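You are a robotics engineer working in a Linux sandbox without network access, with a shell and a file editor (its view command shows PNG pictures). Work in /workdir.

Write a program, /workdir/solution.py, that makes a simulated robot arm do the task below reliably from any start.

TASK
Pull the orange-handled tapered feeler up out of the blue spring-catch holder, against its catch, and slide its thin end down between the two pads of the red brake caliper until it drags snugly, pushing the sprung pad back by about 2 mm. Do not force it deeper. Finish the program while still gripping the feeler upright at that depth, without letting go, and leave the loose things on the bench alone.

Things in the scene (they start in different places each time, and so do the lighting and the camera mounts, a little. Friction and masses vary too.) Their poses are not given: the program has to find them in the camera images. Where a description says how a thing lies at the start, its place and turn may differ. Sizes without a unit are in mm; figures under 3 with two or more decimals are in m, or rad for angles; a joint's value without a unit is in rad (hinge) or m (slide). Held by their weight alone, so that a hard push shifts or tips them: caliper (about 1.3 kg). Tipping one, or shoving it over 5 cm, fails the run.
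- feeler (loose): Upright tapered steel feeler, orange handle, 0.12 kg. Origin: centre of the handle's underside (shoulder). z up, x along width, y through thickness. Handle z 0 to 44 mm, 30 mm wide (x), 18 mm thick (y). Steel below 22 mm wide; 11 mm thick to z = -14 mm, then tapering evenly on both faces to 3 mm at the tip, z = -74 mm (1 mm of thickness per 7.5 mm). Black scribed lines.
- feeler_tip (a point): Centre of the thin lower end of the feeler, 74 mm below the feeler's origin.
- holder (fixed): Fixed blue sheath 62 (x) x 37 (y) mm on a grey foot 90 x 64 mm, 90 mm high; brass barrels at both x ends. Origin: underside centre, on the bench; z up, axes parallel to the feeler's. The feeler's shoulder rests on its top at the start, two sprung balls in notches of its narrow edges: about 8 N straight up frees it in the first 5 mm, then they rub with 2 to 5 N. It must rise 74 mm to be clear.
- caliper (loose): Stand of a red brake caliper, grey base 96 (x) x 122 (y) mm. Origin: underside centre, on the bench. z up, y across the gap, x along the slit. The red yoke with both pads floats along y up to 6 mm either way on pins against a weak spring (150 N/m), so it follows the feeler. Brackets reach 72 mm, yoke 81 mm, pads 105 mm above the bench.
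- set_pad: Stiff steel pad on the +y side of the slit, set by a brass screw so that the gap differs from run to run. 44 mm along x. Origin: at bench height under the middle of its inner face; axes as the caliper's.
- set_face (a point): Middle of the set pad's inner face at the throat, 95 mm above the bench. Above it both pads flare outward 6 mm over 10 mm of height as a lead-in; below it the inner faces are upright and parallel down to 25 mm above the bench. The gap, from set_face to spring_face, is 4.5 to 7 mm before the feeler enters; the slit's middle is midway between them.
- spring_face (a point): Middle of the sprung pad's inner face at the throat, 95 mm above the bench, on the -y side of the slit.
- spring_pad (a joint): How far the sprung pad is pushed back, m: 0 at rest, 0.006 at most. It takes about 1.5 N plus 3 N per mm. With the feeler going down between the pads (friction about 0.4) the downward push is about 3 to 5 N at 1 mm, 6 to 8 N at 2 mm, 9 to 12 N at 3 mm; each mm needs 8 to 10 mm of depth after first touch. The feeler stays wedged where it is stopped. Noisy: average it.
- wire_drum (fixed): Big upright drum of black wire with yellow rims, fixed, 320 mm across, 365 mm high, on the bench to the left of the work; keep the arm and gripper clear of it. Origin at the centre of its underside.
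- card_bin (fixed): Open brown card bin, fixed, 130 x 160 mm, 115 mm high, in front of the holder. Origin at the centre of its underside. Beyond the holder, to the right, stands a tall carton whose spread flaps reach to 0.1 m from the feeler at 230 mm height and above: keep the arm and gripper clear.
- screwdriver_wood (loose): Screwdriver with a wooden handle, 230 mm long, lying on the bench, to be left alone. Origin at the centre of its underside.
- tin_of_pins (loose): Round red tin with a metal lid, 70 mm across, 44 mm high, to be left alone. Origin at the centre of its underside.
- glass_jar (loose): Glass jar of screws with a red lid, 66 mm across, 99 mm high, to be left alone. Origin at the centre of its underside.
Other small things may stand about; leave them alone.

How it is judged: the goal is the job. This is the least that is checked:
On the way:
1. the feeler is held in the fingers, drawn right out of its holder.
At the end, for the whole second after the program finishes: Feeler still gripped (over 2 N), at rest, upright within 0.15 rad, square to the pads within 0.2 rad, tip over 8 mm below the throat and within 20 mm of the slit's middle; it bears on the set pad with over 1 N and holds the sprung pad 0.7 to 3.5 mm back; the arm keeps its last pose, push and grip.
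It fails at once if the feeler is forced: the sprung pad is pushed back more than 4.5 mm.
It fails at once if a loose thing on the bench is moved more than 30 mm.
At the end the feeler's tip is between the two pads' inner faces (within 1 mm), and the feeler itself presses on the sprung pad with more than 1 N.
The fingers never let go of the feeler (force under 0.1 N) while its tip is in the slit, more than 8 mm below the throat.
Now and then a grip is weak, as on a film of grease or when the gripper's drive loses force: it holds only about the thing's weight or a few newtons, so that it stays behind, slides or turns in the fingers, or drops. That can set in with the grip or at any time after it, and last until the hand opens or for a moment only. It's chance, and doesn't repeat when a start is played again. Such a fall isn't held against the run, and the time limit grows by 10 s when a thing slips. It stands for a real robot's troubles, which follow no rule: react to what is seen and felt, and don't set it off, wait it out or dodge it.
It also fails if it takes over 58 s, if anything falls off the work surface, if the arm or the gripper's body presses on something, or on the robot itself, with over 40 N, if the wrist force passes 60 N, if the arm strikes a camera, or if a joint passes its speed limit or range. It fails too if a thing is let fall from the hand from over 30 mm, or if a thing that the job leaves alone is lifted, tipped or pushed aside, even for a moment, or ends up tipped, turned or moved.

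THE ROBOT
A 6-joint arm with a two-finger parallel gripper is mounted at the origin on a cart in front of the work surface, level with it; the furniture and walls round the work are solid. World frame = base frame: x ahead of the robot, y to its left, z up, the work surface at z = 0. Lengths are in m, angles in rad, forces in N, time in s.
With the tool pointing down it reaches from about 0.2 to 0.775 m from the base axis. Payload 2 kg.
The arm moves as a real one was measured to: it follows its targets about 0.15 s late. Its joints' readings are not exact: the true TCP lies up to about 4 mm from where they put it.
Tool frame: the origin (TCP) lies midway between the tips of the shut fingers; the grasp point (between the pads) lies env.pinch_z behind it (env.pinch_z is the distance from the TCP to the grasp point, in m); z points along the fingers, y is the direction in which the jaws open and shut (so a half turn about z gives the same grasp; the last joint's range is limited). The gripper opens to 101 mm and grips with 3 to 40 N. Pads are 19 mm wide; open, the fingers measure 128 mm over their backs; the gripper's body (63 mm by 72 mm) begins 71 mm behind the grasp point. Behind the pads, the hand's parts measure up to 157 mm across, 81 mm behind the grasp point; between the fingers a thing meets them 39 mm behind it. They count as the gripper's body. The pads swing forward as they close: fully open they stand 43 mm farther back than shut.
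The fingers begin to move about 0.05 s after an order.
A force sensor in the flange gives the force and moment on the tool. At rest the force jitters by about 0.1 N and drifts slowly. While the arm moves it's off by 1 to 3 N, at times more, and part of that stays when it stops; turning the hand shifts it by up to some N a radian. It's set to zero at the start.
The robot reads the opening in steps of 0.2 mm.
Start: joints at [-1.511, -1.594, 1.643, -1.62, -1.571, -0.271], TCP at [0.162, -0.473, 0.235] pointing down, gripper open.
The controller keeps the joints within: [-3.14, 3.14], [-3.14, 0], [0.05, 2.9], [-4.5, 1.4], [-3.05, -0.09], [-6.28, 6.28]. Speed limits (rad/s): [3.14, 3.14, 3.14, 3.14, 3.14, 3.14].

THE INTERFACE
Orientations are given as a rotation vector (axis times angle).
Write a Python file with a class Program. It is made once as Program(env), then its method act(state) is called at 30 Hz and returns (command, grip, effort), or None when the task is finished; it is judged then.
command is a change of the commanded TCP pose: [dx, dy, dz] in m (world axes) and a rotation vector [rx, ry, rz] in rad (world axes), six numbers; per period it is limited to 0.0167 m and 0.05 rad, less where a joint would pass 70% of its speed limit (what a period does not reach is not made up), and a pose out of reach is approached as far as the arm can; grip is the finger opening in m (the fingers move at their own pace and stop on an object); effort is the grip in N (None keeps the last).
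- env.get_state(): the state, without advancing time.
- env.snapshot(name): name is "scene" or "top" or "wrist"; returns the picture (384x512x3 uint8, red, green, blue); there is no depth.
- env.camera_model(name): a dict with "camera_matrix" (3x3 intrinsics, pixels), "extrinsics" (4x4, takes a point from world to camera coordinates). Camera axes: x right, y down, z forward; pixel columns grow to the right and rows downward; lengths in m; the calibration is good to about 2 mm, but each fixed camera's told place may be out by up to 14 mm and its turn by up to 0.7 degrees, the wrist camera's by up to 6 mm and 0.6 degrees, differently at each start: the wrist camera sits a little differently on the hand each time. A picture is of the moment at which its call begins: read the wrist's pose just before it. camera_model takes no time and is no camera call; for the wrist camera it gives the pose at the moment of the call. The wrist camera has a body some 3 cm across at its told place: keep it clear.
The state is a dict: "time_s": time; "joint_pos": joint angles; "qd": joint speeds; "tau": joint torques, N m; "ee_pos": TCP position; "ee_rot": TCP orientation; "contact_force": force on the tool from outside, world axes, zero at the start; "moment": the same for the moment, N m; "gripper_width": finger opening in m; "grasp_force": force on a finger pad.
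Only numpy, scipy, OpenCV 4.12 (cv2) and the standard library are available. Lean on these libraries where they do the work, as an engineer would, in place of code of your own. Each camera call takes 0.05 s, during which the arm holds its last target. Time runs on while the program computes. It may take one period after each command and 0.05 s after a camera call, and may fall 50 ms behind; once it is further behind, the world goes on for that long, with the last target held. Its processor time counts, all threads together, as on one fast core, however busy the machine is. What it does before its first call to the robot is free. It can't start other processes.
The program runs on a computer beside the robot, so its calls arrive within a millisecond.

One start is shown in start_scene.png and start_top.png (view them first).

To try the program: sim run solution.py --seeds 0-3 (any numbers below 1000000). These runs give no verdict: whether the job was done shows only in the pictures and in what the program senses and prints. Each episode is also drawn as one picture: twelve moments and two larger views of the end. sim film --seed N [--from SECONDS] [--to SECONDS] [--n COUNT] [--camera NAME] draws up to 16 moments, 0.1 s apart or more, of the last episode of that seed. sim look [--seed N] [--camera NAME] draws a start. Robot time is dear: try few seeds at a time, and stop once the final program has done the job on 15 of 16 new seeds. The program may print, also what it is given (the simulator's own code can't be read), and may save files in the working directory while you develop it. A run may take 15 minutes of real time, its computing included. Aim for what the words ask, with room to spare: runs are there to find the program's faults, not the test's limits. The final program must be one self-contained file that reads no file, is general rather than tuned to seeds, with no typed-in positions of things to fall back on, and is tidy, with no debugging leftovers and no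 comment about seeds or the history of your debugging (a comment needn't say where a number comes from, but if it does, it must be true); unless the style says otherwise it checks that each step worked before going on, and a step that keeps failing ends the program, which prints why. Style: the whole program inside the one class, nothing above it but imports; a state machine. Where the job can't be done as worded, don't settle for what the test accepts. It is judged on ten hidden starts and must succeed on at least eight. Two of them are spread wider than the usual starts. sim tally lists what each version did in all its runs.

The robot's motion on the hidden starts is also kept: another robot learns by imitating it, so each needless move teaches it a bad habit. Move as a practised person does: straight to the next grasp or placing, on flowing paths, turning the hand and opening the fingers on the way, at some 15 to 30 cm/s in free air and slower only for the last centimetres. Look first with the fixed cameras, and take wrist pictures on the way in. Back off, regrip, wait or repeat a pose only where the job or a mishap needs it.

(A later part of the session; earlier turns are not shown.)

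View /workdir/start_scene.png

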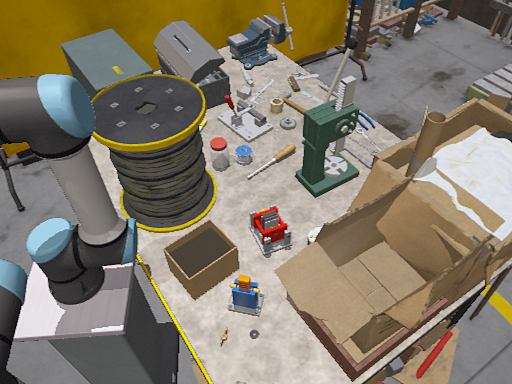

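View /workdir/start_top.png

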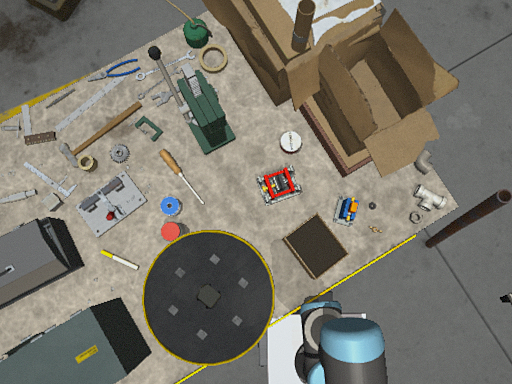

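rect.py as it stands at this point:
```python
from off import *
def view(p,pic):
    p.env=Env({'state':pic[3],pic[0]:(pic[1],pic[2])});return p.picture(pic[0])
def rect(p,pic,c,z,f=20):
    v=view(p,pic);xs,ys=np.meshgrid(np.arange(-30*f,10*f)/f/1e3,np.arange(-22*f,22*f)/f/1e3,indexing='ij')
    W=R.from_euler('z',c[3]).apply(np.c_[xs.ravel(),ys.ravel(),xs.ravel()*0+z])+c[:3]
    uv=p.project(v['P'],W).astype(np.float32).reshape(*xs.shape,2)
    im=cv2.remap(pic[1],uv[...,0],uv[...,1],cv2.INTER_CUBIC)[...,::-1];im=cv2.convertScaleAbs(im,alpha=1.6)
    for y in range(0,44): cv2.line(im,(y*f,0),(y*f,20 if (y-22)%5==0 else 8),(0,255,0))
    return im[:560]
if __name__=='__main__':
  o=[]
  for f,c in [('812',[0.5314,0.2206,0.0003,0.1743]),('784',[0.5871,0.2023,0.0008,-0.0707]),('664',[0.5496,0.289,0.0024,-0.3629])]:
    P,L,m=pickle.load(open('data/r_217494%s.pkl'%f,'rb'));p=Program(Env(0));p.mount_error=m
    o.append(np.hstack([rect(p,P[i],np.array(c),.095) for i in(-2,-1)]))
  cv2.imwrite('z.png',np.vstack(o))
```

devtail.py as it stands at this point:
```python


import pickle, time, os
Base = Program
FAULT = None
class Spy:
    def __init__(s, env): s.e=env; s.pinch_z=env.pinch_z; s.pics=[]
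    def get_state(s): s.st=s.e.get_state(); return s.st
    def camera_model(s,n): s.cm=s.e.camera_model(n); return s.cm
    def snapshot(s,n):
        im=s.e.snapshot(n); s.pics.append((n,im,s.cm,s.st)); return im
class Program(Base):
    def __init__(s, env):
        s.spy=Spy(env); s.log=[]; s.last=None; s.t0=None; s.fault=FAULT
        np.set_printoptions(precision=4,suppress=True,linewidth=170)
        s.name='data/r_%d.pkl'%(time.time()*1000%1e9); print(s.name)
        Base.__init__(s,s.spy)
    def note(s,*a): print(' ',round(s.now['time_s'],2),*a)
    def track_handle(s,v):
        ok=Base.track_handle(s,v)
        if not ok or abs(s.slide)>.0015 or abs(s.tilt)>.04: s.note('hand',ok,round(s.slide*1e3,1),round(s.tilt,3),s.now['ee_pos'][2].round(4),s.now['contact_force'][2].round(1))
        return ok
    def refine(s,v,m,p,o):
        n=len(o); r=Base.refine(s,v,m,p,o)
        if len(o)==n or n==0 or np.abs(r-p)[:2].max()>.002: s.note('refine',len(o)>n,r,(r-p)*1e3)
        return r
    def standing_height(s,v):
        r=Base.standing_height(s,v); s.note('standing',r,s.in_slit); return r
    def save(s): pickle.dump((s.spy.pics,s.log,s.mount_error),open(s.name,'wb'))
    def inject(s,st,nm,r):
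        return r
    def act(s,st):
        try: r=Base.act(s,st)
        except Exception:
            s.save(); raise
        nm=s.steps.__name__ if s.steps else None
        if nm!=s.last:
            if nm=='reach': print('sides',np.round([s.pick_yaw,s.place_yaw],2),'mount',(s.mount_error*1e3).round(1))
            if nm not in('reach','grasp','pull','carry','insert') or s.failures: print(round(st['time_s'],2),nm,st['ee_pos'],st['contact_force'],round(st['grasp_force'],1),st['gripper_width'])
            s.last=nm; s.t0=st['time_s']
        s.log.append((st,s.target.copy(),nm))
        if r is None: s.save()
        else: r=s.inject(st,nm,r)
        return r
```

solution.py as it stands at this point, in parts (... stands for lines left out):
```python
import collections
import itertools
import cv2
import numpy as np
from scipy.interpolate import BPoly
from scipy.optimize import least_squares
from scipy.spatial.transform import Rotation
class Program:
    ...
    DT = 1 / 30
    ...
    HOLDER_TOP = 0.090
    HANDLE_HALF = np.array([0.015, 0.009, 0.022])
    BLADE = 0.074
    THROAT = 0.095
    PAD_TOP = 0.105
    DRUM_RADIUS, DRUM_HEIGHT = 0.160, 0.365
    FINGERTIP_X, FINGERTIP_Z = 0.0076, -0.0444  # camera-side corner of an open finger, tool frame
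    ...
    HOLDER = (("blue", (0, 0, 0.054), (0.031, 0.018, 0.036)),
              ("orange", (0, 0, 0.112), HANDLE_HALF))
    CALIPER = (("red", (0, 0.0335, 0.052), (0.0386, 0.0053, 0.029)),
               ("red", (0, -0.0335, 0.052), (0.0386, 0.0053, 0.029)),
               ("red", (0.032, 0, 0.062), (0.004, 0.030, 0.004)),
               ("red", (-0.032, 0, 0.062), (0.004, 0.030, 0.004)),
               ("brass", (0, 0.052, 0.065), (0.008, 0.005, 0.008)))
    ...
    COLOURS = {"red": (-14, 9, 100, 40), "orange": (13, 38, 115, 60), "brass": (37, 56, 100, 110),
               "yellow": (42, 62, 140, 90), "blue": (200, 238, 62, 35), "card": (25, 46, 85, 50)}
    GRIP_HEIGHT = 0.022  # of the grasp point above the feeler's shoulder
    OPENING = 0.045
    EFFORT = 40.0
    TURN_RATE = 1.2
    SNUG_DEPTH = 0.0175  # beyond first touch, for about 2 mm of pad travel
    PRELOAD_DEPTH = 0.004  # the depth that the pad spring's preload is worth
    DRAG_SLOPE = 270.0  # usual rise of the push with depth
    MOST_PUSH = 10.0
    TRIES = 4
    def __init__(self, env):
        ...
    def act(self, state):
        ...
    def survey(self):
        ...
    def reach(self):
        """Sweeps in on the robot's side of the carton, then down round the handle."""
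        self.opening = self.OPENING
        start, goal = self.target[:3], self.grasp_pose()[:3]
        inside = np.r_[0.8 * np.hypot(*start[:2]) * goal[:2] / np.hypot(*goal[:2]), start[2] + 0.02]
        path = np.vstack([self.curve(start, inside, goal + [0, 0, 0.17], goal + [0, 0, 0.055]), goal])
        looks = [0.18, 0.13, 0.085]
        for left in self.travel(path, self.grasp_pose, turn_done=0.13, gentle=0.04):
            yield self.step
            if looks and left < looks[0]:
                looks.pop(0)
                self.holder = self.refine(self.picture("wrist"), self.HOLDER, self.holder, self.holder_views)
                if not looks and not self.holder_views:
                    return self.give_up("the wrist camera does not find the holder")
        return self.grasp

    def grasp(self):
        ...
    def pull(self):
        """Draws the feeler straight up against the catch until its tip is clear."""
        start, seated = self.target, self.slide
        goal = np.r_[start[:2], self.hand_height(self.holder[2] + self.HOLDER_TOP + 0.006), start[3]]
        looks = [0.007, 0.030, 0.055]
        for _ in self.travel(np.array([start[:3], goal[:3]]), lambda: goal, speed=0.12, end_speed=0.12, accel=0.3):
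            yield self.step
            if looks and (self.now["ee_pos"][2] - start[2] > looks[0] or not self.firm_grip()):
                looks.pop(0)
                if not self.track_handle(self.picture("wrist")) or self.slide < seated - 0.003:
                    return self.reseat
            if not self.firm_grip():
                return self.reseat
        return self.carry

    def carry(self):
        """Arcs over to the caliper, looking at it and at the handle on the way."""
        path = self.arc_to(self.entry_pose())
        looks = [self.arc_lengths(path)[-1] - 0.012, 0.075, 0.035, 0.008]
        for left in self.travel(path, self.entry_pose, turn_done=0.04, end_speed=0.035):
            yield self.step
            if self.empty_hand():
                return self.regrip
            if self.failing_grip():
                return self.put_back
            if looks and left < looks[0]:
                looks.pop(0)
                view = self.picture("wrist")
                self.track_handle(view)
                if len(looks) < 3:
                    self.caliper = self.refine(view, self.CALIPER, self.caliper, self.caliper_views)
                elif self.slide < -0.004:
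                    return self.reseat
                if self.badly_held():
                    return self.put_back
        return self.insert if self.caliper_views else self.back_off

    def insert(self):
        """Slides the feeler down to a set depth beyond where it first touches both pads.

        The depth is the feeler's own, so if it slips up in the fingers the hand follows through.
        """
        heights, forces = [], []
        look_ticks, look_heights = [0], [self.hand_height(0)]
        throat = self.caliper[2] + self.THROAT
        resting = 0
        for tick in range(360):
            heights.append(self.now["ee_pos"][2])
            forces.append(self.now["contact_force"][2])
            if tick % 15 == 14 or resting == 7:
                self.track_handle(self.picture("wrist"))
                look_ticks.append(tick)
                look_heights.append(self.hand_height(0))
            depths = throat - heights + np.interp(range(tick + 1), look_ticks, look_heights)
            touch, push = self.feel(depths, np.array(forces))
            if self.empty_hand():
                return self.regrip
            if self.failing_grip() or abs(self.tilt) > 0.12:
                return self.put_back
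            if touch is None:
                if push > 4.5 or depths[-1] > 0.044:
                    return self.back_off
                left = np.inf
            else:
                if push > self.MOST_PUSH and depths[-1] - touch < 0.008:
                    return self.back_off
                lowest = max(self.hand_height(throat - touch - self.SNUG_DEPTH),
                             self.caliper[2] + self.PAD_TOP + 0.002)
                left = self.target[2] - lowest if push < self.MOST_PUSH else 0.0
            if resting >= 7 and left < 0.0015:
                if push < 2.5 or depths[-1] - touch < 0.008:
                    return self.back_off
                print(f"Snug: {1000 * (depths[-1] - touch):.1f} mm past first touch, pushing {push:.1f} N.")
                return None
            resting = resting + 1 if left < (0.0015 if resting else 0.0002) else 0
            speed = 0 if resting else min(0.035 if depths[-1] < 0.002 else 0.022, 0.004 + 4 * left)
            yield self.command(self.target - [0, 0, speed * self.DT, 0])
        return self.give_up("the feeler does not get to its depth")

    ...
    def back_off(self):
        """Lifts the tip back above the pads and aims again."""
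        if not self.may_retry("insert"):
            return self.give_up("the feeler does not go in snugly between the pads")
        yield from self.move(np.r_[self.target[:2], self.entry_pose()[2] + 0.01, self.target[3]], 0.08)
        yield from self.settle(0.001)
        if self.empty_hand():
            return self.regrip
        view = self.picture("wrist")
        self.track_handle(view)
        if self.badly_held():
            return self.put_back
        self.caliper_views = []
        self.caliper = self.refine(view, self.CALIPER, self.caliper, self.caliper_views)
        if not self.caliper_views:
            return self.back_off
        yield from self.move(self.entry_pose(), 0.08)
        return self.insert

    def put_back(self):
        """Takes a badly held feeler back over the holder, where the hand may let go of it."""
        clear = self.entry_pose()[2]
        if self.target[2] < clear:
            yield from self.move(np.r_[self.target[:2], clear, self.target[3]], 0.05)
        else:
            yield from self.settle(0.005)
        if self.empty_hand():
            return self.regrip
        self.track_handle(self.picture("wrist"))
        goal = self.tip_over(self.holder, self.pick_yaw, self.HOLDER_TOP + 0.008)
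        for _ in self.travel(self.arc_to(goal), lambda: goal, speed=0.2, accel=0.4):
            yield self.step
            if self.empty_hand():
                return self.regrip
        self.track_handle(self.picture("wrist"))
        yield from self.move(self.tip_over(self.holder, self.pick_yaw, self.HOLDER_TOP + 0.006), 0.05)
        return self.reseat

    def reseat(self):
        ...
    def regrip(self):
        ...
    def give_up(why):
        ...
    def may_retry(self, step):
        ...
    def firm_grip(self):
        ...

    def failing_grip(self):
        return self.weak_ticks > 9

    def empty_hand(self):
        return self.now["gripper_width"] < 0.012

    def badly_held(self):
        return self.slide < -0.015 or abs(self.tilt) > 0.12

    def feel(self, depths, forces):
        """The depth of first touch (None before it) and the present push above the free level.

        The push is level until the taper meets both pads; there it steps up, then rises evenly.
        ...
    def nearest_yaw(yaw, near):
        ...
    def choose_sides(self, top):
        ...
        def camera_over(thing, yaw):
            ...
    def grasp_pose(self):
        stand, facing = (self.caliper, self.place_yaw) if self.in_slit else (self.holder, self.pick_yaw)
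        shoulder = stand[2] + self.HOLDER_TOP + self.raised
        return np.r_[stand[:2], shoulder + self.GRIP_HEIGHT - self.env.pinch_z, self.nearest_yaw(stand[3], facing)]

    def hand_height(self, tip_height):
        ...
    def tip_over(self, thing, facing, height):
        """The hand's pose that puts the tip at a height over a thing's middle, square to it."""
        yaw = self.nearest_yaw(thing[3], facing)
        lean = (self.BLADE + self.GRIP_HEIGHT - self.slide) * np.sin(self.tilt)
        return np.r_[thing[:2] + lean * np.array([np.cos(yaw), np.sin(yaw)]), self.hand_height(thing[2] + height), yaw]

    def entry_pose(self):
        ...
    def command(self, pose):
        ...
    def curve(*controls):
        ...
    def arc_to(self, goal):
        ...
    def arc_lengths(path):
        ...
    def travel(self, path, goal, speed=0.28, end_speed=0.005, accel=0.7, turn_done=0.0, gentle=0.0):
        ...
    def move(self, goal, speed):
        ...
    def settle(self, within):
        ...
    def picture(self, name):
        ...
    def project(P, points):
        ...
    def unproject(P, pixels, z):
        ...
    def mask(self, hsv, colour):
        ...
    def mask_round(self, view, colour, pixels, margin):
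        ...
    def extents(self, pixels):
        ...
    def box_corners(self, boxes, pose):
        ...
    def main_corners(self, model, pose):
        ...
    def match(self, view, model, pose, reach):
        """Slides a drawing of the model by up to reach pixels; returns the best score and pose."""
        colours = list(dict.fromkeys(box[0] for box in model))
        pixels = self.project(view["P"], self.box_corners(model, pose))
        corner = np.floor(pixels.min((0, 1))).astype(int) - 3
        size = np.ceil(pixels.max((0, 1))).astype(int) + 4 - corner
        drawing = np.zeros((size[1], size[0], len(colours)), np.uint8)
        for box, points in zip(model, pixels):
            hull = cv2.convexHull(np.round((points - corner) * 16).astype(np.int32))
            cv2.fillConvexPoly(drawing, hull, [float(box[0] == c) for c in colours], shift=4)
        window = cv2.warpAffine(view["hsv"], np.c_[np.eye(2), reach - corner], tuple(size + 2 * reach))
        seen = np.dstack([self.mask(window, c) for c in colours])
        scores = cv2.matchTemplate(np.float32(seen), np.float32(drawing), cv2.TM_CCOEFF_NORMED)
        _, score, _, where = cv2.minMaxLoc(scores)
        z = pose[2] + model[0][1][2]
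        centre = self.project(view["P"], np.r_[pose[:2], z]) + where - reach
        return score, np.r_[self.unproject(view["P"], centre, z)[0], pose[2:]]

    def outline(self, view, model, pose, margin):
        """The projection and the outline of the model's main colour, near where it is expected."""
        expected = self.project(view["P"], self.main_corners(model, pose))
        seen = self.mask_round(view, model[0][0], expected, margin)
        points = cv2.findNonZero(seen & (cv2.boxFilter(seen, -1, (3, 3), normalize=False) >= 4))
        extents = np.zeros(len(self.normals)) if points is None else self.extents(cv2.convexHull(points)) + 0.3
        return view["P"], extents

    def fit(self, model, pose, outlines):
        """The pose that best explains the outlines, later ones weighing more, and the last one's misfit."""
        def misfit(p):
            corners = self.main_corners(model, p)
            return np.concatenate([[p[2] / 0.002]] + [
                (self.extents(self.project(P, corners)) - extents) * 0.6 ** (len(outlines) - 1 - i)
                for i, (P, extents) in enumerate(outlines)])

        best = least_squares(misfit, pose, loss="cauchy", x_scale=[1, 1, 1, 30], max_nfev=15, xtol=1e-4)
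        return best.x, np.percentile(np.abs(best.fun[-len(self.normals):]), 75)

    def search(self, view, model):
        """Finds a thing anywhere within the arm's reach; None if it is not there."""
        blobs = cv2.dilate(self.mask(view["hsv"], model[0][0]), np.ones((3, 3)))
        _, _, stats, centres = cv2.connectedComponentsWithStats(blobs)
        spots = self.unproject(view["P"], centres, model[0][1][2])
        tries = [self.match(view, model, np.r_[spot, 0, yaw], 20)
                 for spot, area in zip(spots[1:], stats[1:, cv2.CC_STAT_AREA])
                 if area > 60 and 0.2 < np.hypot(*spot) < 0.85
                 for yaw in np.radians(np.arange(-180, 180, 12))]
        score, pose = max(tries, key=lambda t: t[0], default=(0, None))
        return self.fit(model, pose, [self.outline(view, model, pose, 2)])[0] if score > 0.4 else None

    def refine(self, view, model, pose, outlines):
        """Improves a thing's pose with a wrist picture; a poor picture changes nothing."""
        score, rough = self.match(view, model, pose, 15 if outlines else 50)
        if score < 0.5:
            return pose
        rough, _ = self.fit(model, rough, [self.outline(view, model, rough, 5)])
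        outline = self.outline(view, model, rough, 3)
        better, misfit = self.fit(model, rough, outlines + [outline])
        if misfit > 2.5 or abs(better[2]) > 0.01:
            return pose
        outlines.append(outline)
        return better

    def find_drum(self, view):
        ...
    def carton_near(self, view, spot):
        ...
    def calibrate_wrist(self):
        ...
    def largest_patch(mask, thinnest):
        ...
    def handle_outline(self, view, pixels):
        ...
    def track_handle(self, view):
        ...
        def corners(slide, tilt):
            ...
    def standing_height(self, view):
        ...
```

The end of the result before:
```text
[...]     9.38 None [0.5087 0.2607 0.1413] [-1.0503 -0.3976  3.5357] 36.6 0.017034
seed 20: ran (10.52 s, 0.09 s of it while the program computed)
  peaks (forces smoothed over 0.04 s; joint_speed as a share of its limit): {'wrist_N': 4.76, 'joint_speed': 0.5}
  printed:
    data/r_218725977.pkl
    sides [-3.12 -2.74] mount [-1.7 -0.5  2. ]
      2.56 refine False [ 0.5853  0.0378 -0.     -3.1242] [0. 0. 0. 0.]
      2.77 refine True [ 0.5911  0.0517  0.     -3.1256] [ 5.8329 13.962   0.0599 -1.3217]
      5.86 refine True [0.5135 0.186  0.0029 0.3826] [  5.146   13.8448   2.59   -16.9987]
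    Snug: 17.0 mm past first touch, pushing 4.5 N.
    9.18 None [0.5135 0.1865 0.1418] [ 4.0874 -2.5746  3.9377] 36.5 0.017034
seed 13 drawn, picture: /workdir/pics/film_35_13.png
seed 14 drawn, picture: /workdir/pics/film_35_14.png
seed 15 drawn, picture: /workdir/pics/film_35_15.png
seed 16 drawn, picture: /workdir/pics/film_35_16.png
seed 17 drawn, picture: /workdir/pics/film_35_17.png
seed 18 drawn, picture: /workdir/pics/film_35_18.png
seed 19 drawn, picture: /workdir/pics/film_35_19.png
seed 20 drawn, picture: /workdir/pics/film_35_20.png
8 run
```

```bash
cd /workdir; python3 pl.py data/r_218589170.pkl; cp z.png z2.png; python3 -c "
from rect import *
P,L,m=pickle.load(open('data/r_218589275.pkl','rb'));p=Program(Env(0));p.mount_error=m
o=[];h=np.array([ 0.5678,0.1257,-0.0005,-0.3693])
for pic in P[2:5]:
    v=view(p,pic);im=pic[1][...,::-1].copy();im2=im.copy();im2[p.mask(v['hsv'],'blue')>0]=(0,255,0);im2[p.mask(v['hsv'],'orange')>0]=(255,0,255);o.append(np.vstack([im,im2]))
    s,r=p.match(v,p.HOLDER,h,50);print(s,r);r,e=p.fit(p.HOLDER,r,[p.outline(v,p.HOLDER,r,5)]);print(r,e)
cv2.imwrite('z.png',np.hstack(o))
P,L,m=pickle.load(open('data/r_218589170.pkl','rb'))
for st,t,n in L:
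    if 4.1<st['time_s']<5: print(round(st['time_s'],2),n,round(st['grasp_force'],1),st['gripper_width'],st['ee_pos'][2].round(4),st['contact_force'])
"
```

View /workdir/z.png

```text
0.7541301250457764 [ 0.5686  0.1251 -0.0005 -0.3693]
[ 0.5691  0.1292 -0.0152 -0.3753] 0.7276995199396996
0.7103670835494995 [ 0.5674  0.1248 -0.0005 -0.3693]
[ 0.5662  0.1261 -0.0114 -0.3669] 0.7094566592283478
0.7329807281494141 [ 0.5652  0.1216 -0.0005 -0.3693]
[ 0.5648  0.1243 -0.0159 -0.3504] 0.4259555146049294
4.12 grasp 0.0 0.044923 0.1004 [-0.3464  1.041   0.0455]
4.16 grasp 0.0 0.044923 0.0998 [-0.3643  0.8886  0.1285]
4.19 grasp 0.0 0.043754 0.0995 [ 0.0027  0.5694 -0.0738]
4.22 grasp 0.0 0.039913 0.0992 [-0.113   1.0201 -0.0637]
4.26 grasp 0.0 0.035738 0.0991 [-0.462   1.214   0.1496]
4.29 grasp 0.0 0.031563 0.099 [0.0887 0.6083 0.3519]
4.33 grasp 0.0 0.027221 0.099 [0.0124 0.7125 0.5267]
4.36 grasp 0.0 0.023046 0.0989 [0.3307 0.5188 0.5968]
4.39 grasp 0.5 0.018871 0.0989 [-0.8235  3.8374  0.8768]
4.42 grasp 35.5 0.017201 0.0991 [0.7328 0.585  0.1406]
4.46 pull 36.0 0.017201 0.0991 [-0.2293  0.6143  2.1524]
4.54 pull 36.0 0.017201 0.0991 [-0.5011  0.8435  2.6373]
4.58 pull 36.0 0.017201 0.0991 [0.2884 0.7385 1.9677]
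4.61 pull 23.4 0.017367999999999998 0.0991 [-0.1183  0.456  -0.2736]
4.64 reseat 12.1 0.017702 0.0992 [-0.1441  0.8883 -1.0606]
4.72 reseat 9.7 0.017702 0.1004 [-0.0149  0.6822 -1.0766]
4.76 reseat 9.7 0.017702 0.101 [ 0.0101  0.854  -1.0272]
4.79 regrip 9.6 0.017702 0.1014 [-0.1655  0.8866 -0.8715]
4.88 regrip 9.6 0.017702 0.1019 [ 0.0206  0.992  -1.5131]
4.91 regrip 0.0 0.018871 0.1019 [-0.0975  0.7578 -0.4764]
4.94 regrip 0.0 0.022879 0.102 [-0.0409  0.764  -0.3384]
4.97 regrip 0.0 0.027053999999999998 0.1021 [-0.3145  0.7595 -0.2236]
```

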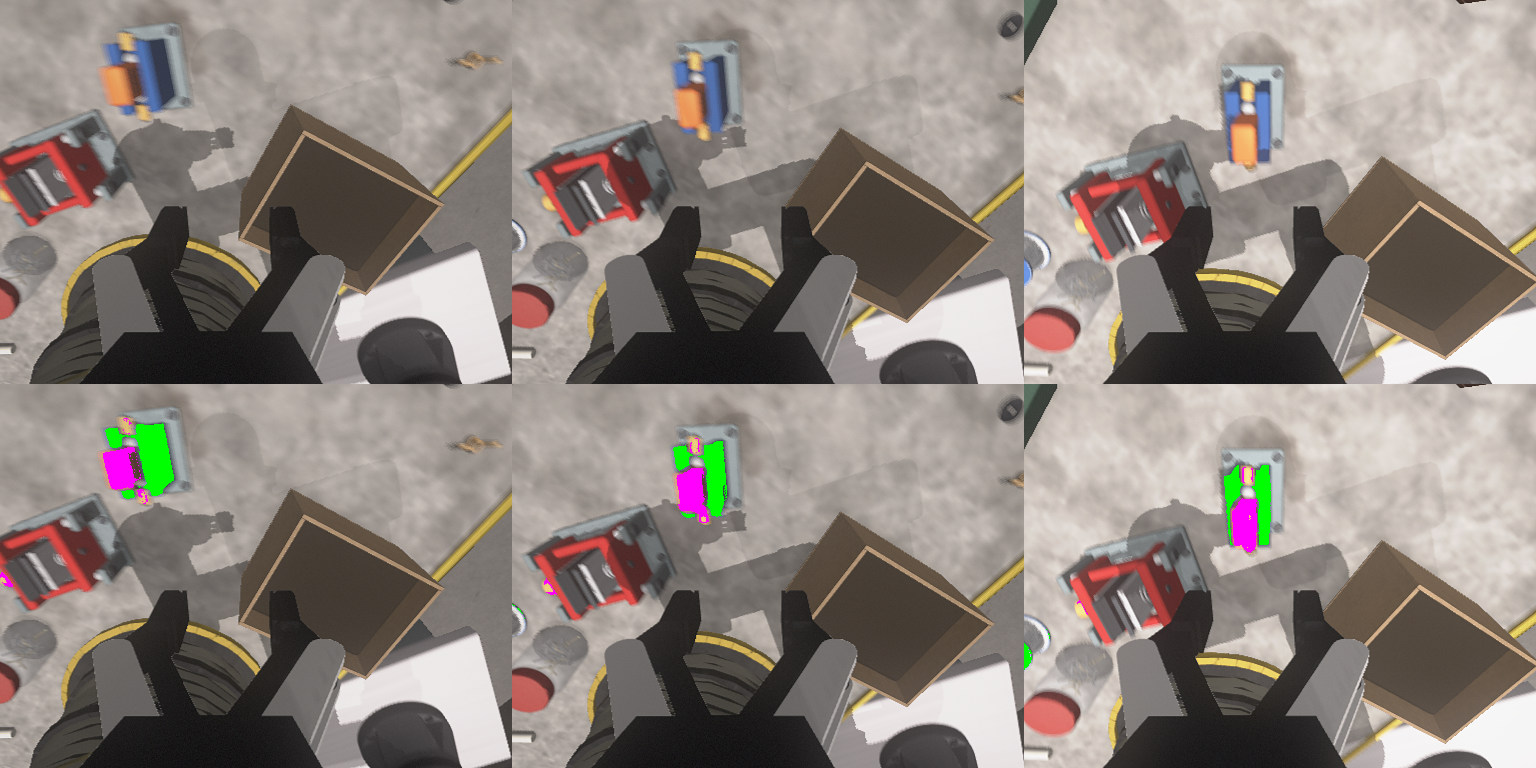

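```bash
cd /workdir; cat > edit.py <<'E'
s=open('solution.py').read()
def rep(a,b,n=1):
    global s
    assert s.count(a)==n,(a,s.count(a)); s=s.replace(a,b)
a=s.index('    def fit(self');b=s.index('    def search(self')
s=s[:a]+'''    def fit(self, model, pose, outlines):
        """The place on the bench that best explains the outlines, and the last one's misfit in pixels.

        Later outlines weigh more. Blur and haze shrink or swell each one evenly; that is allowed for.
        """
        def misfit(p):
            corners = self.main_corners(model, np.insert(p, 2, 0))
            gaps = [self.extents(self.project(P, corners)) - extents for P, extents in outlines]
            return np.concatenate([(gap - np.clip(np.median(gap), -2, 2)) * 0.5 ** age
                                   for age, gap in enumerate(reversed(gaps))])

        best = least_squares(misfit, pose[[0, 1, 3]], loss="cauchy", x_scale=[1, 1, 30], max_nfev=15, xtol=1e-4)
        return np.insert(best.x, 2, 0), np.percentile(np.abs(best.fun[:len(self.normals)]), 75)

'''+s[b:]
rep("if misfit > 2.5 or abs(better[2]) > 0.01:","if misfit > 2.5:")
rep("looks = [0.18, 0.13, 0.085]","looks = [0.16, 0.10, 0.05]")
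rep("self.holder[2] + self.HOLDER_TOP","self.HOLDER_TOP")
rep("        throat = self.caliper[2] + self.THROAT\n","")
rep("depths = throat - heights + np.interp(range(tick + 1), look_ticks, look_heights)","depths = self.THROAT + np.interp(range(tick + 1), look_ticks, look_heights) - heights")
rep('''max(self.hand_height(throat - touch - self.SNUG_DEPTH),
                             self.caliper[2] + self.PAD_TOP + 0.002)''',"max(self.hand_height(self.THROAT - touch - self.SNUG_DEPTH), self.PAD_TOP + 0.003)")
rep("stand[2] + self.HOLDER_TOP","self.HOLDER_TOP")
rep("thing[2] + height","height")
rep("z = pose[2] + model[0][1][2]","z = model[0][1][2]")
rep('''    def badly_held(self):
        return self.slide < -0.015 or abs(self.tilt) > 0.12''','''    def askew(self):
        return abs(self.tilt) > 0.12''')
rep("self.badly_held()","self.askew()",2)
rep("abs(self.tilt) > 0.12:","self.askew():")
# carry: keep an eye on a weak grip
a=s.index('        looks = [self.arc_lengths(path)[-1] - 0.012');b=s.index('        return self.insert if self.caliper_views')
s=s[:a]+'''        leaving = self.arc_lengths(path)[-1] - 0.012
        looks = [leaving, 0.075, 0.035, 0.008]
        for tick, left in enumerate(self.travel(path, self.entry_pose, turn_done=0.04, end_speed=0.035)):
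            yield self.step
            if self.empty_hand():
                return self.regrip
            if looks and left < looks[0]:
                view = self.picture("wrist")
                self.track_handle(view)
                if looks.pop(0) != leaving:
                    self.caliper = self.refine(view, self.CALIPER, self.caliper, self.caliper_views)
                elif self.slide < -0.004 or not self.firm_grip():
                    return self.reseat
            elif tick % 5 == 0 and not self.firm_grip():
                self.track_handle(self.picture("wrist"))
            if self.failing_grip() or self.askew():
                return self.put_back
'''+s[b:]
open('solution.py','w').write(s)
E
python3 edit.py; cat > t3.py <<'E'
from rect import *
for f in sorted(glob.glob('data/r_*')):
    P,L,m=pickle.load(open(f,'rb'));p=Program(Env(0));p.mount_error=m
    top=view(p,P[0]);h,c=p.search(top,p.HOLDER),p.search(top,p.CALIPER)
    o=[];hs=[]
    for pic in P[2:5]: h=p.refine(view(p,pic),p.HOLDER,h,o);hs.append(h)
    o2=[];cs=[]
    k=[i for i,pic in enumerate(P) if any(l[2]=='carry' and abs(l[0]['time_s']-pic[3]['time_s'])<1e-3 for l in L)][-3:]
    for i in k: c=p.refine(view(p,P[i]),p.CALIPER,c,o2);cs.append(c)
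    d=lambda xs:((np.array(xs[:-1])-xs[-1])[:,[0,1,3]]*1e3).round(1).ravel() if xs else ''
    g=[l[1] for l in L if l[2]=='pull']
    print(f[-10:-4],len(o),d(hs),'| vs used',((h-g[0])[:2]*1e3).round(1) if g else '',len(o2),d(cs),((c-L[-1][1])[:2]*1e3).round(1))
E
python3 t3.py
```

```text
494664 2 [ 8.1  1.6 -3.6  0.2  0.1  6.3] | vs used [-1.8  0.1] 3 [1.4 2.  4.3 0.6 0.9 0. ] [ 0.  -0.4]
494784 3 [ 0.2  0.   3.1  0.1  0.1 -4.3] | vs used [ 0.  -0.5] 3 [ 0.3  1.4 -2.8  0.2  0.7 -1.9] [ 0.2 -0.3]
494812 2 [  3.5   1.3  -1.9  -0.5  -0.3 -22.7] | vs used [-1.1  0.2] 3 [ 0.  -0.4  6.2  0.1 -0.2  3. ] [0.1 0.2]
878948 3 [-0.6 -0.7 17.4 -0.   0.   9.2] | vs used [0.1 0. ] 3 [0.4 0.3 6.1 0.1 0.3 2.2] [ 1.3 -0.1]
879359 3 [ 0.1  0.6 10.9 -0.1  0.1 -3.8] | vs used [-0.2 -0.2] 3 [ 0.1  0.5  3.6 -0.   0.6  8.5] [ 1.8 -1.2]
879397 3 [  0.8  -0.7 -15.3   0.7  -0.1   9. ] | vs used [0.  0.1] 3 [ 1.1  0.3  4.3  0.5  0.1 -2. ] [ 1.2 -0.2]
880020 3 [ 0.1 -0.6 14.  -0.  -0.4 -1.2] | vs used [-0.2  0.2] 3 [ 1.2  1.1  4.4  0.5  0.7 -3.7] [ 0.4 -0.5]
971789 3 [0.2 0.2 6.4 0.2 0.1 4.6] | vs used [-0.1 -0.1] 3 [-0.3  0.7 -4.3  0.1  0.3 -2.3] [-0.9  0.2]
977215 3 [ 0.3 -0.3 -3.   0.5  0.1  2.1] | vs used [-0.6 -0.2] 3 [ 1.4  1.9 -0.8  0.8  1.3  1.3] [ 1.2 -0.8]
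978366 3 [  1.2   0.6 -24.2   0.5   0.3  -9.5] | vs used [-0.3  0.1] 3 [ 0.3  1.6  4.8 -0.3  0.9  5.5] [ 0.6 -0.2]
980206 3 [-0.3 -0.6  0.6 -0.4 -0.2  2.8] | vs used [-0.1  0.1] 3 [ 0.1 -0.3  6.   0.2  0.1  4.2] [0.2 0.2]
038364 3 [-0.   1.1 12.9  0.3  0.7  2.6] | vs used [-0.  -0.6] 3 [-0.3  2.8 24.   0.1  1.5  9.5] [ 0.1 -0.8]
045742 3 [ 0.8 -0.2  9.7 -0.3 -0.1 -0. ] | vs used [-0.5  0. ] 3 [0.6 0.5 6.2 0.1 0.3 2.1] [ 0.8 -0.4]
588680 3 [-0.3  0.1 20.4 -0.5 -0.1  6.7] | vs used [ 0.5 -0. ] 3 [0.3 0.9 3.9 0.  0.4 3.9] [ 1.3 -0.5]
588964 3 [ 0.8  0.5  5.7 -0.1 -0.2 -8.9] | vs used [-0.4  0. ] 3 [ 1.2  0.1 -4.6  0.4  0.1 -2.9] [1.6 0.6]
589170 3 [-1.  -0.1 51.5 -0.3 -0.4 -1.2] | vs used [0.9 0.2] 3 [0.6 0.6 5.3 0.2 0.5 3.8] [ 0.5 -0. ]
589275 3 [  0.3   1.8 -26.3  -0.5   1.4 -26.7] | vs used  0  [-40.2 157. ]
652725 2 [-17.1   8.3  23.3   0.2   0.    7.9] | vs used [ 0.1 -0. ] 3 [ 1.   0.1 -4.9  0.5  0.2 -2.8] [1.4 0.2]
694864 3 [  0.7  -0.2 -20.7   0.3  -0.1 -10.9] | vs used [-0.4  0.1] 3 [ 1.3  1.2 -5.5  0.6  0.8  4.5] [ 0.4 -0. ]
702458 3 [ 2.   1.3 46.1  1.3  0.9 10.2] | vs used [0.1 0.2] 3 [-0.   3.1  3.6 -0.2  1.   8.5] [ 0.2 -0.3]
725977 2 [ -5.8 -14.    4.5   0.2  -0.    4.9] | vs used [0.1 0. ] 3 [0.4 0.1 1.9 0.2 0.2 2.1] [0.2 0.4]
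```

```bash
cd /workdir; cat > inj.py <<'E'

Dev = Program
class Program(Dev):
    on=False; used=False
    def choose_sides(s,top):
        Dev.choose_sides(s,top)
        if FAULT=='halfturn':
            s.pick_yaw=s.nearest_yaw(s.holder[3],-np.pi); s.place_yaw=s.nearest_yaw(s.caliper[3],0)
    def entry_pose(s):
        p=Dev.entry_pose(s)
        if FAULT=='misaim' and not s.failures['insert']: p[1]+=0.011
        return p
    def act(s,st):
        if s.on and FAULT in('late','early','pull'): st=dict(st,grasp_force=9.6)
        if s.on and FAULT=='drive': st=dict(st,grasp_force=1.5)
        return Dev.act(s,st)
    def inject(s,st,nm,r):
        dt=st['time_s']-s.t0
        if not s.used and {'late':nm=='insert' and dt>1.75,'early':nm=='insert' and dt>0.7,'pull':nm=='pull' and st['ee_pos'][2]>.145,'drive':nm=='insert' and dt>0.7}.get(FAULT,False):
            s.on=s.used=True; s.note('FAULT',FAULT,st['ee_pos'])
        if s.on and r[1]>0.03: s.on=False
        if s.on: return (r[0],0.0,3.0) if FAULT=='drive' else (r[0],0.0182,3.0)
        return r
E
cat > gi.sh <<'E'
cat solution.py devtail.py inj.py | sed "s/^FAULT = None/FAULT = '$1'/" > dev_$1.py; sim run dev_$1.py --seeds $2-$2 | cut -c1-150 > o_$1.txt
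E
for a in "halfturn 15" "late 11" "early 5" "pull 6" "drive 8" "misaim 9"; do sh gi.sh $a; done; tail -n 60 o_*.txt
```

```text
==> o_drive.txt <==
seed 8: ran (18.94 s, 0.07 s of it while the program computed)
  peaks (forces smoothed over 0.04 s; joint_speed as a share of its limit): {'wrist_N': 5.92, 'joint_speed': 0.48}
  printed:
    data/r_219544755.pkl
    sides [-2.89 -3.23] mount [-0.1  1.9  1.2]
      2.54 refine True [ 0.5661  0.0505  0.     -2.9356] [  2.7002   9.3555   0.     -41.8969]
      5.78 refine True [ 0.5609  0.2024  0.     -0.1103] [  2.9186  10.0495   0.     -22.5285]
      7.17 FAULT drive [0.5586 0.201  0.1734]
      7.47 hand True -2.2 -0.011 0.1652 0.2
    7.56 put_back [0.5586 0.201  0.1635] [ 0.2733  6.6345 -0.4135] 1.5 0.017869
      8.26 hand True -2.1 -0.005 0.188 -2.2
      9.71 hand True -2.1 0.0 0.1876 -0.7
    9.86 reseat [0.5656 0.0507 0.1819] [-0.3825  6.0098 -0.5949] 1.5 0.017869
      9.96 hand True -2.1 0.0 0.18 -0.8
    11.74 regrip [0.5654 0.0502 0.1161] [0.5114 4.1444 0.1907] 1.5 0.017869
      12.24 standing 0.009000000000000001 False
    12.46 grasp [0.5654 0.0505 0.1095] [-0.3145  5.8195  0.6723] 0.0 0.044923
    12.86 pull [0.5654 0.0504 0.1061] [-0.2515  5.2041  1.195 ] 36.4 0.017034
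    13.81 carry [0.565  0.0506 0.1631] [-1.2971  7.1316 -2.0663] 36.3 0.017034
      14.44 hand True -6.9 0.042 0.2235 -0.9
      14.69 hand True -6.9 0.042 0.2258 -0.6
      14.94 hand True -6.9 0.043 0.2176 -0.3
    15.12 insert [0.5557 0.2011 0.2051] [ 0.2261  6.8229 -0.8028] 44.7 0.016867
      15.59 hand True -7.0 0.028 0.1874 -1.0
      16.14 hand True -6.9 0.027 0.172 -0.9
      16.69 hand True -6.9 0.029 0.1612 1.9
      17.24 hand True -6.9 0.028 0.1513 4.7
      17.59 hand True -6.9 0.027 0.1494 4.8
    Snug: 17.2 mm past first touch, pushing 5.5 N.
    17.59 None [0.5555 0.2012 0.1494] [0.1211 6.3924 4.7597] 45.5 0.016867
seed 8 drawn, picture: /workdir/pics/film_40_8.png
1 run

==> o_early.txt <==
seed 5: ran (13.35 s, 0.1 s of it while the program computed)
  peaks (forces smoothed over 0.04 s; joint_speed as a share of its limit): {'wrist_N': 5.63, 'joint_speed': 0.53}
  printed:
    data/r_219354637.pkl
    sides [-3.29 -3.53] mount [-4.7 -1.7 -4.1]
      2.6 refine True [ 0.5653  0.0534  0.     -0.1875] [  5.1003  -0.3887   0.     -39.5812]
      5.9 refine True [ 0.5399  0.2183  0.     -0.3714] [ 2.95    1.2476  0.     14.0207]
      7.3 FAULT early [0.5387 0.2174 0.1734]
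      7.6 hand True -19.0 -0.029 0.1653 0.3
      8.15 hand True -10.2 -0.033 0.1564 1.0
      8.7 hand True -2.6 -0.032 0.1487 1.2
      9.25 hand True 5.1 -0.031 0.1409 1.5
      9.8 hand True 12.4 -0.043 0.1334 1.1
      10.35 hand True 19.1 -0.015 0.1268 0.6
      10.9 hand True 25.9 0.012 0.1208 1.0
      11.45 hand True 27.5 0.01 0.1132 4.3
      12.0 hand True 27.7 0.014 0.1086 5.7
    Snug: 12.1 mm past first touch, pushing 6.9 N.
    12.0 None [0.5391 0.2174 0.1086] [ 2.3351 -3.0725  5.7168] 9.6 0.018203
seed 5 drawn, picture: /workdir/pics/film_38_5.png
1 run

==> o_halfturn.txt <==
seed 15: ran (14.34 s, 0.06 s of it while the program computed)
  peaks (forces smoothed over 0.04 s; joint_speed as a share of its limit): {'wrist_N': 5.36, 'joint_speed': 0.54}
  printed:
    data/r_219021676.pkl
    sides [-3.49 -0.11] mount [-2.5  5.2  3.1]
      2.79 refine False [ 0.5715  0.1236  0.     -0.3441] [0. 0. 0. 0.]
      3.04 refine True [ 0.5741  0.1182  0.     -0.4057] [  2.5649  -5.3227   0.     -61.519 ]
      3.33 refine True [ 0.5713  0.1172  0.     -0.3783] [-2.7577 -1.0215  0.     27.4054]
    4.59 reseat [0.5713 0.1172 0.0973] [-0.275  -2.5496 -1.2071] 12.4 0.017702
      4.74 hand True -2.1 0.004 0.0995 -0.9
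    4.74 regrip [0.5713 0.1172 0.0995] [ 0.05   -2.8666 -0.9403] 9.9 0.017702
      5.12 standing 0.0 False
    5.31 grasp [0.5714 0.1172 0.0997] [ 0.1571 -2.5318  0.5063] 0.0 0.044923
    5.71 pull [0.5715 0.1172 0.0972] [-0.3939 -3.0086  3.1308] 35.6 0.017201
    6.78 carry [0.5714 0.1173 0.1659] [-1.8208 -1.7494 -0.3584] 35.9 0.017034
      9.12 refine True [ 0.5201  0.2781  0.     -0.1187] [ -4.3074  -3.6493   0.     -11.9749]
      9.81 refine True [ 0.5192  0.2756  0.     -0.1166] [-0.8449 -2.5434  0.      2.0602]
    10.24 insert [0.5194 0.275  0.1995] [-1.8656 -0.0875 -0.2032] 35.8 0.017034
    Snug: 16.9 mm past first touch, pushing 4.6 N.
    12.99 None [0.5195 0.2753 0.1371] [-1.8102 -0.9872  3.8615] 36.4 0.017034
seed 15 drawn, picture: /workdir/pics/film_36_15.png
1 run

==> o_late.txt <==
seed 11: ran (12.46 s, 0.07 s of it while the program computed)
  peaks (forces smoothed over 0.04 s; joint_speed as a share of its limit): {'wrist_N': 5.09, 'joint_speed': 0.26}
  printed:
    data/r_219221762.pkl
    sides [-0.39 -0.29] mount [ 3.9 -2.  -1.6]
      2.64 refine True [ 0.5431  0.1066  0.     -0.3796] [17.0464  2.3735  0.     13.7943]
      6.08 refine True [ 0.4935  0.3063  0.     -0.2966] [13.8592  4.3877  0.     -6.97  ]
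      6.33 hand True -3.0 0.004 0.2218 -1.1
      6.61 hand True -3.0 0.004 0.2116 -0.3
      7.26 hand True -3.0 0.003 0.1835 -0.4
      7.81 hand True -3.0 -0.004 0.1681 -0.6
      8.36 hand True -3.0 -0.003 0.157 -0.5
      8.54 FAULT late [0.4941 0.3036 0.1538]
      8.91 hand True 1.6 0.007 0.1461 0.5
      9.46 hand True 13.2 0.017 0.1351 0.9
      10.01 hand True 26.7 0.102 0.1241 0.8
      10.56 hand True 29.6 0.063 0.1134 2.6
      11.11 hand True 29.5 0.051 0.1084 3.8
    Snug: 13.7 mm past first touch, pushing 4.6 N.
    11.11 None [0.4943 0.3037 0.1084] [ 1.2299 -0.036   3.7595] 9.6 0.018203
seed 11 drawn, picture: /workdir/pics/film_37_11.png
1 run

==> o_misaim.txt <==
seed 9: ran (13.72 s, 0.12 s of it while the program computed)
  peaks (forces smoothed over 0.04 s; joint_speed as a share of its limit): {'wrist_N': 24.44, 'joint_speed': 0.43}
  printed:
    data/r_219749966.pkl
    sides [-2.9  -2.81] mount [-1.5 -2.5  1.3]
      3.02 refine True [ 0.688  0.068  0.    -2.947] [-10.9731  -3.9113   0.     -51.5543]
    4.82 reseat [0.6866 0.0673 0.0973] [-2.9738 -1.1831 -1.2974] 12.7 0.017702
      4.97 hand True -2.3 -0.009 0.0995 -0.8
    4.97 regrip [0.6866 0.0673 0.0995] [-2.9566 -1.5198 -0.8095] 10.2 0.017702
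      5.35 standing 0.0 False
    5.53 grasp [0.6868 0.0673 0.0997] [-3.1305 -1.6167  0.2042] 0.0 0.044923
    5.93 pull [0.6868 0.0673 0.0972] [-3.1508 -1.5572  1.1776] 36.1 0.017034
    7.0 carry [0.6867 0.0674 0.1658] [-5.259  -1.1543 -1.143 ] 36.0 0.017034
      7.68 refine True [0.605  0.2205 0.     0.3306] [-14.7596  -2.0712   0.       0.6072]
    8.37 insert [0.605  0.23   0.1979] [-2.7469 -1.5928 -1.5787] 36.0 0.017034
    9.08 back_off [0.6048 0.2302 0.1734] [-3.2497 -0.8615 14.0541] 38.2 0.017034
      9.78 refine True [0.605  0.219  0.     0.3288] [-0.0512 -0.1091  0.      2.2942]
    10.13 insert [0.6047 0.2235 0.1957] [-2.5346 -1.4939 -1.4096] 36.0 0.017034
    Snug: 16.5 mm past first touch, pushing 5.6 N.
    12.37 None [0.6051 0.2189 0.148 ] [-2.256  -2.0403  4.5862] 36.6 0.017034
seed 9 drawn, picture: /workdir/pics/film_41_9.png
1 run

==> o_pull.txt <==
seed 6: ran (13.93 s, 0.07 s of it while the program computed)
  peaks (forces smoothed over 0.04 s; joint_speed as a share of its limit): {'wrist_N': 5.57, 'joint_speed': 0.53}
  printed:
    data/r_219436102.pkl
    sides [-3.21 -3.26] mount [-1.9 -2.1  4.2]
      2.33 refine True [ 0.5547 -0.022   0.     -0.0988] [  1.3162   5.3301   0.     -33.5869]
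      4.83 FAULT pull [ 0.5542 -0.0218  0.1473]
      4.87 hand True -2.4 -0.002 0.1507 -8.1
    4.87 reseat [ 0.5542 -0.0219  0.1507] [ 1.3335 -4.3867 -8.0857] 9.6 0.017535
      5.12 hand True -3.0 -0.014 0.1661 -1.5
    6.6 regrip [ 0.5544 -0.022   0.116 ] [ 0.7782 -4.8753  0.0986] 9.6 0.018203
      7.07 standing 0.0 False
    7.42 grasp [ 0.5544 -0.022   0.103 ] [ 0.8907 -4.2785  0.4173] 0.0 0.044923
    7.85 pull [ 0.5545 -0.022   0.0972] [ 0.3182 -4.4112  3.4781] 35.4 0.017201
    8.92 carry [ 0.5543 -0.0221  0.1659] [-1.6343 -5.2031 -1.0967] 36.1 0.017034
      9.67 refine True [ 0.5824  0.1871  0.     -0.1372] [  0.7222   3.4719   0.     -16.8804]
    10.35 insert [0.5801 0.1861 0.1987] [-0.0122 -4.4431 -1.4413] 36.0 0.017034
    Snug: 17.0 mm past first touch, pushing 6.0 N.
    12.58 None [0.5805 0.1872 0.1474] [ 0.2245 -5.3846  5.0769] 36.7 0.017034
seed 6 drawn, picture: /workdir/pics/film_39_6.png
1 run
```

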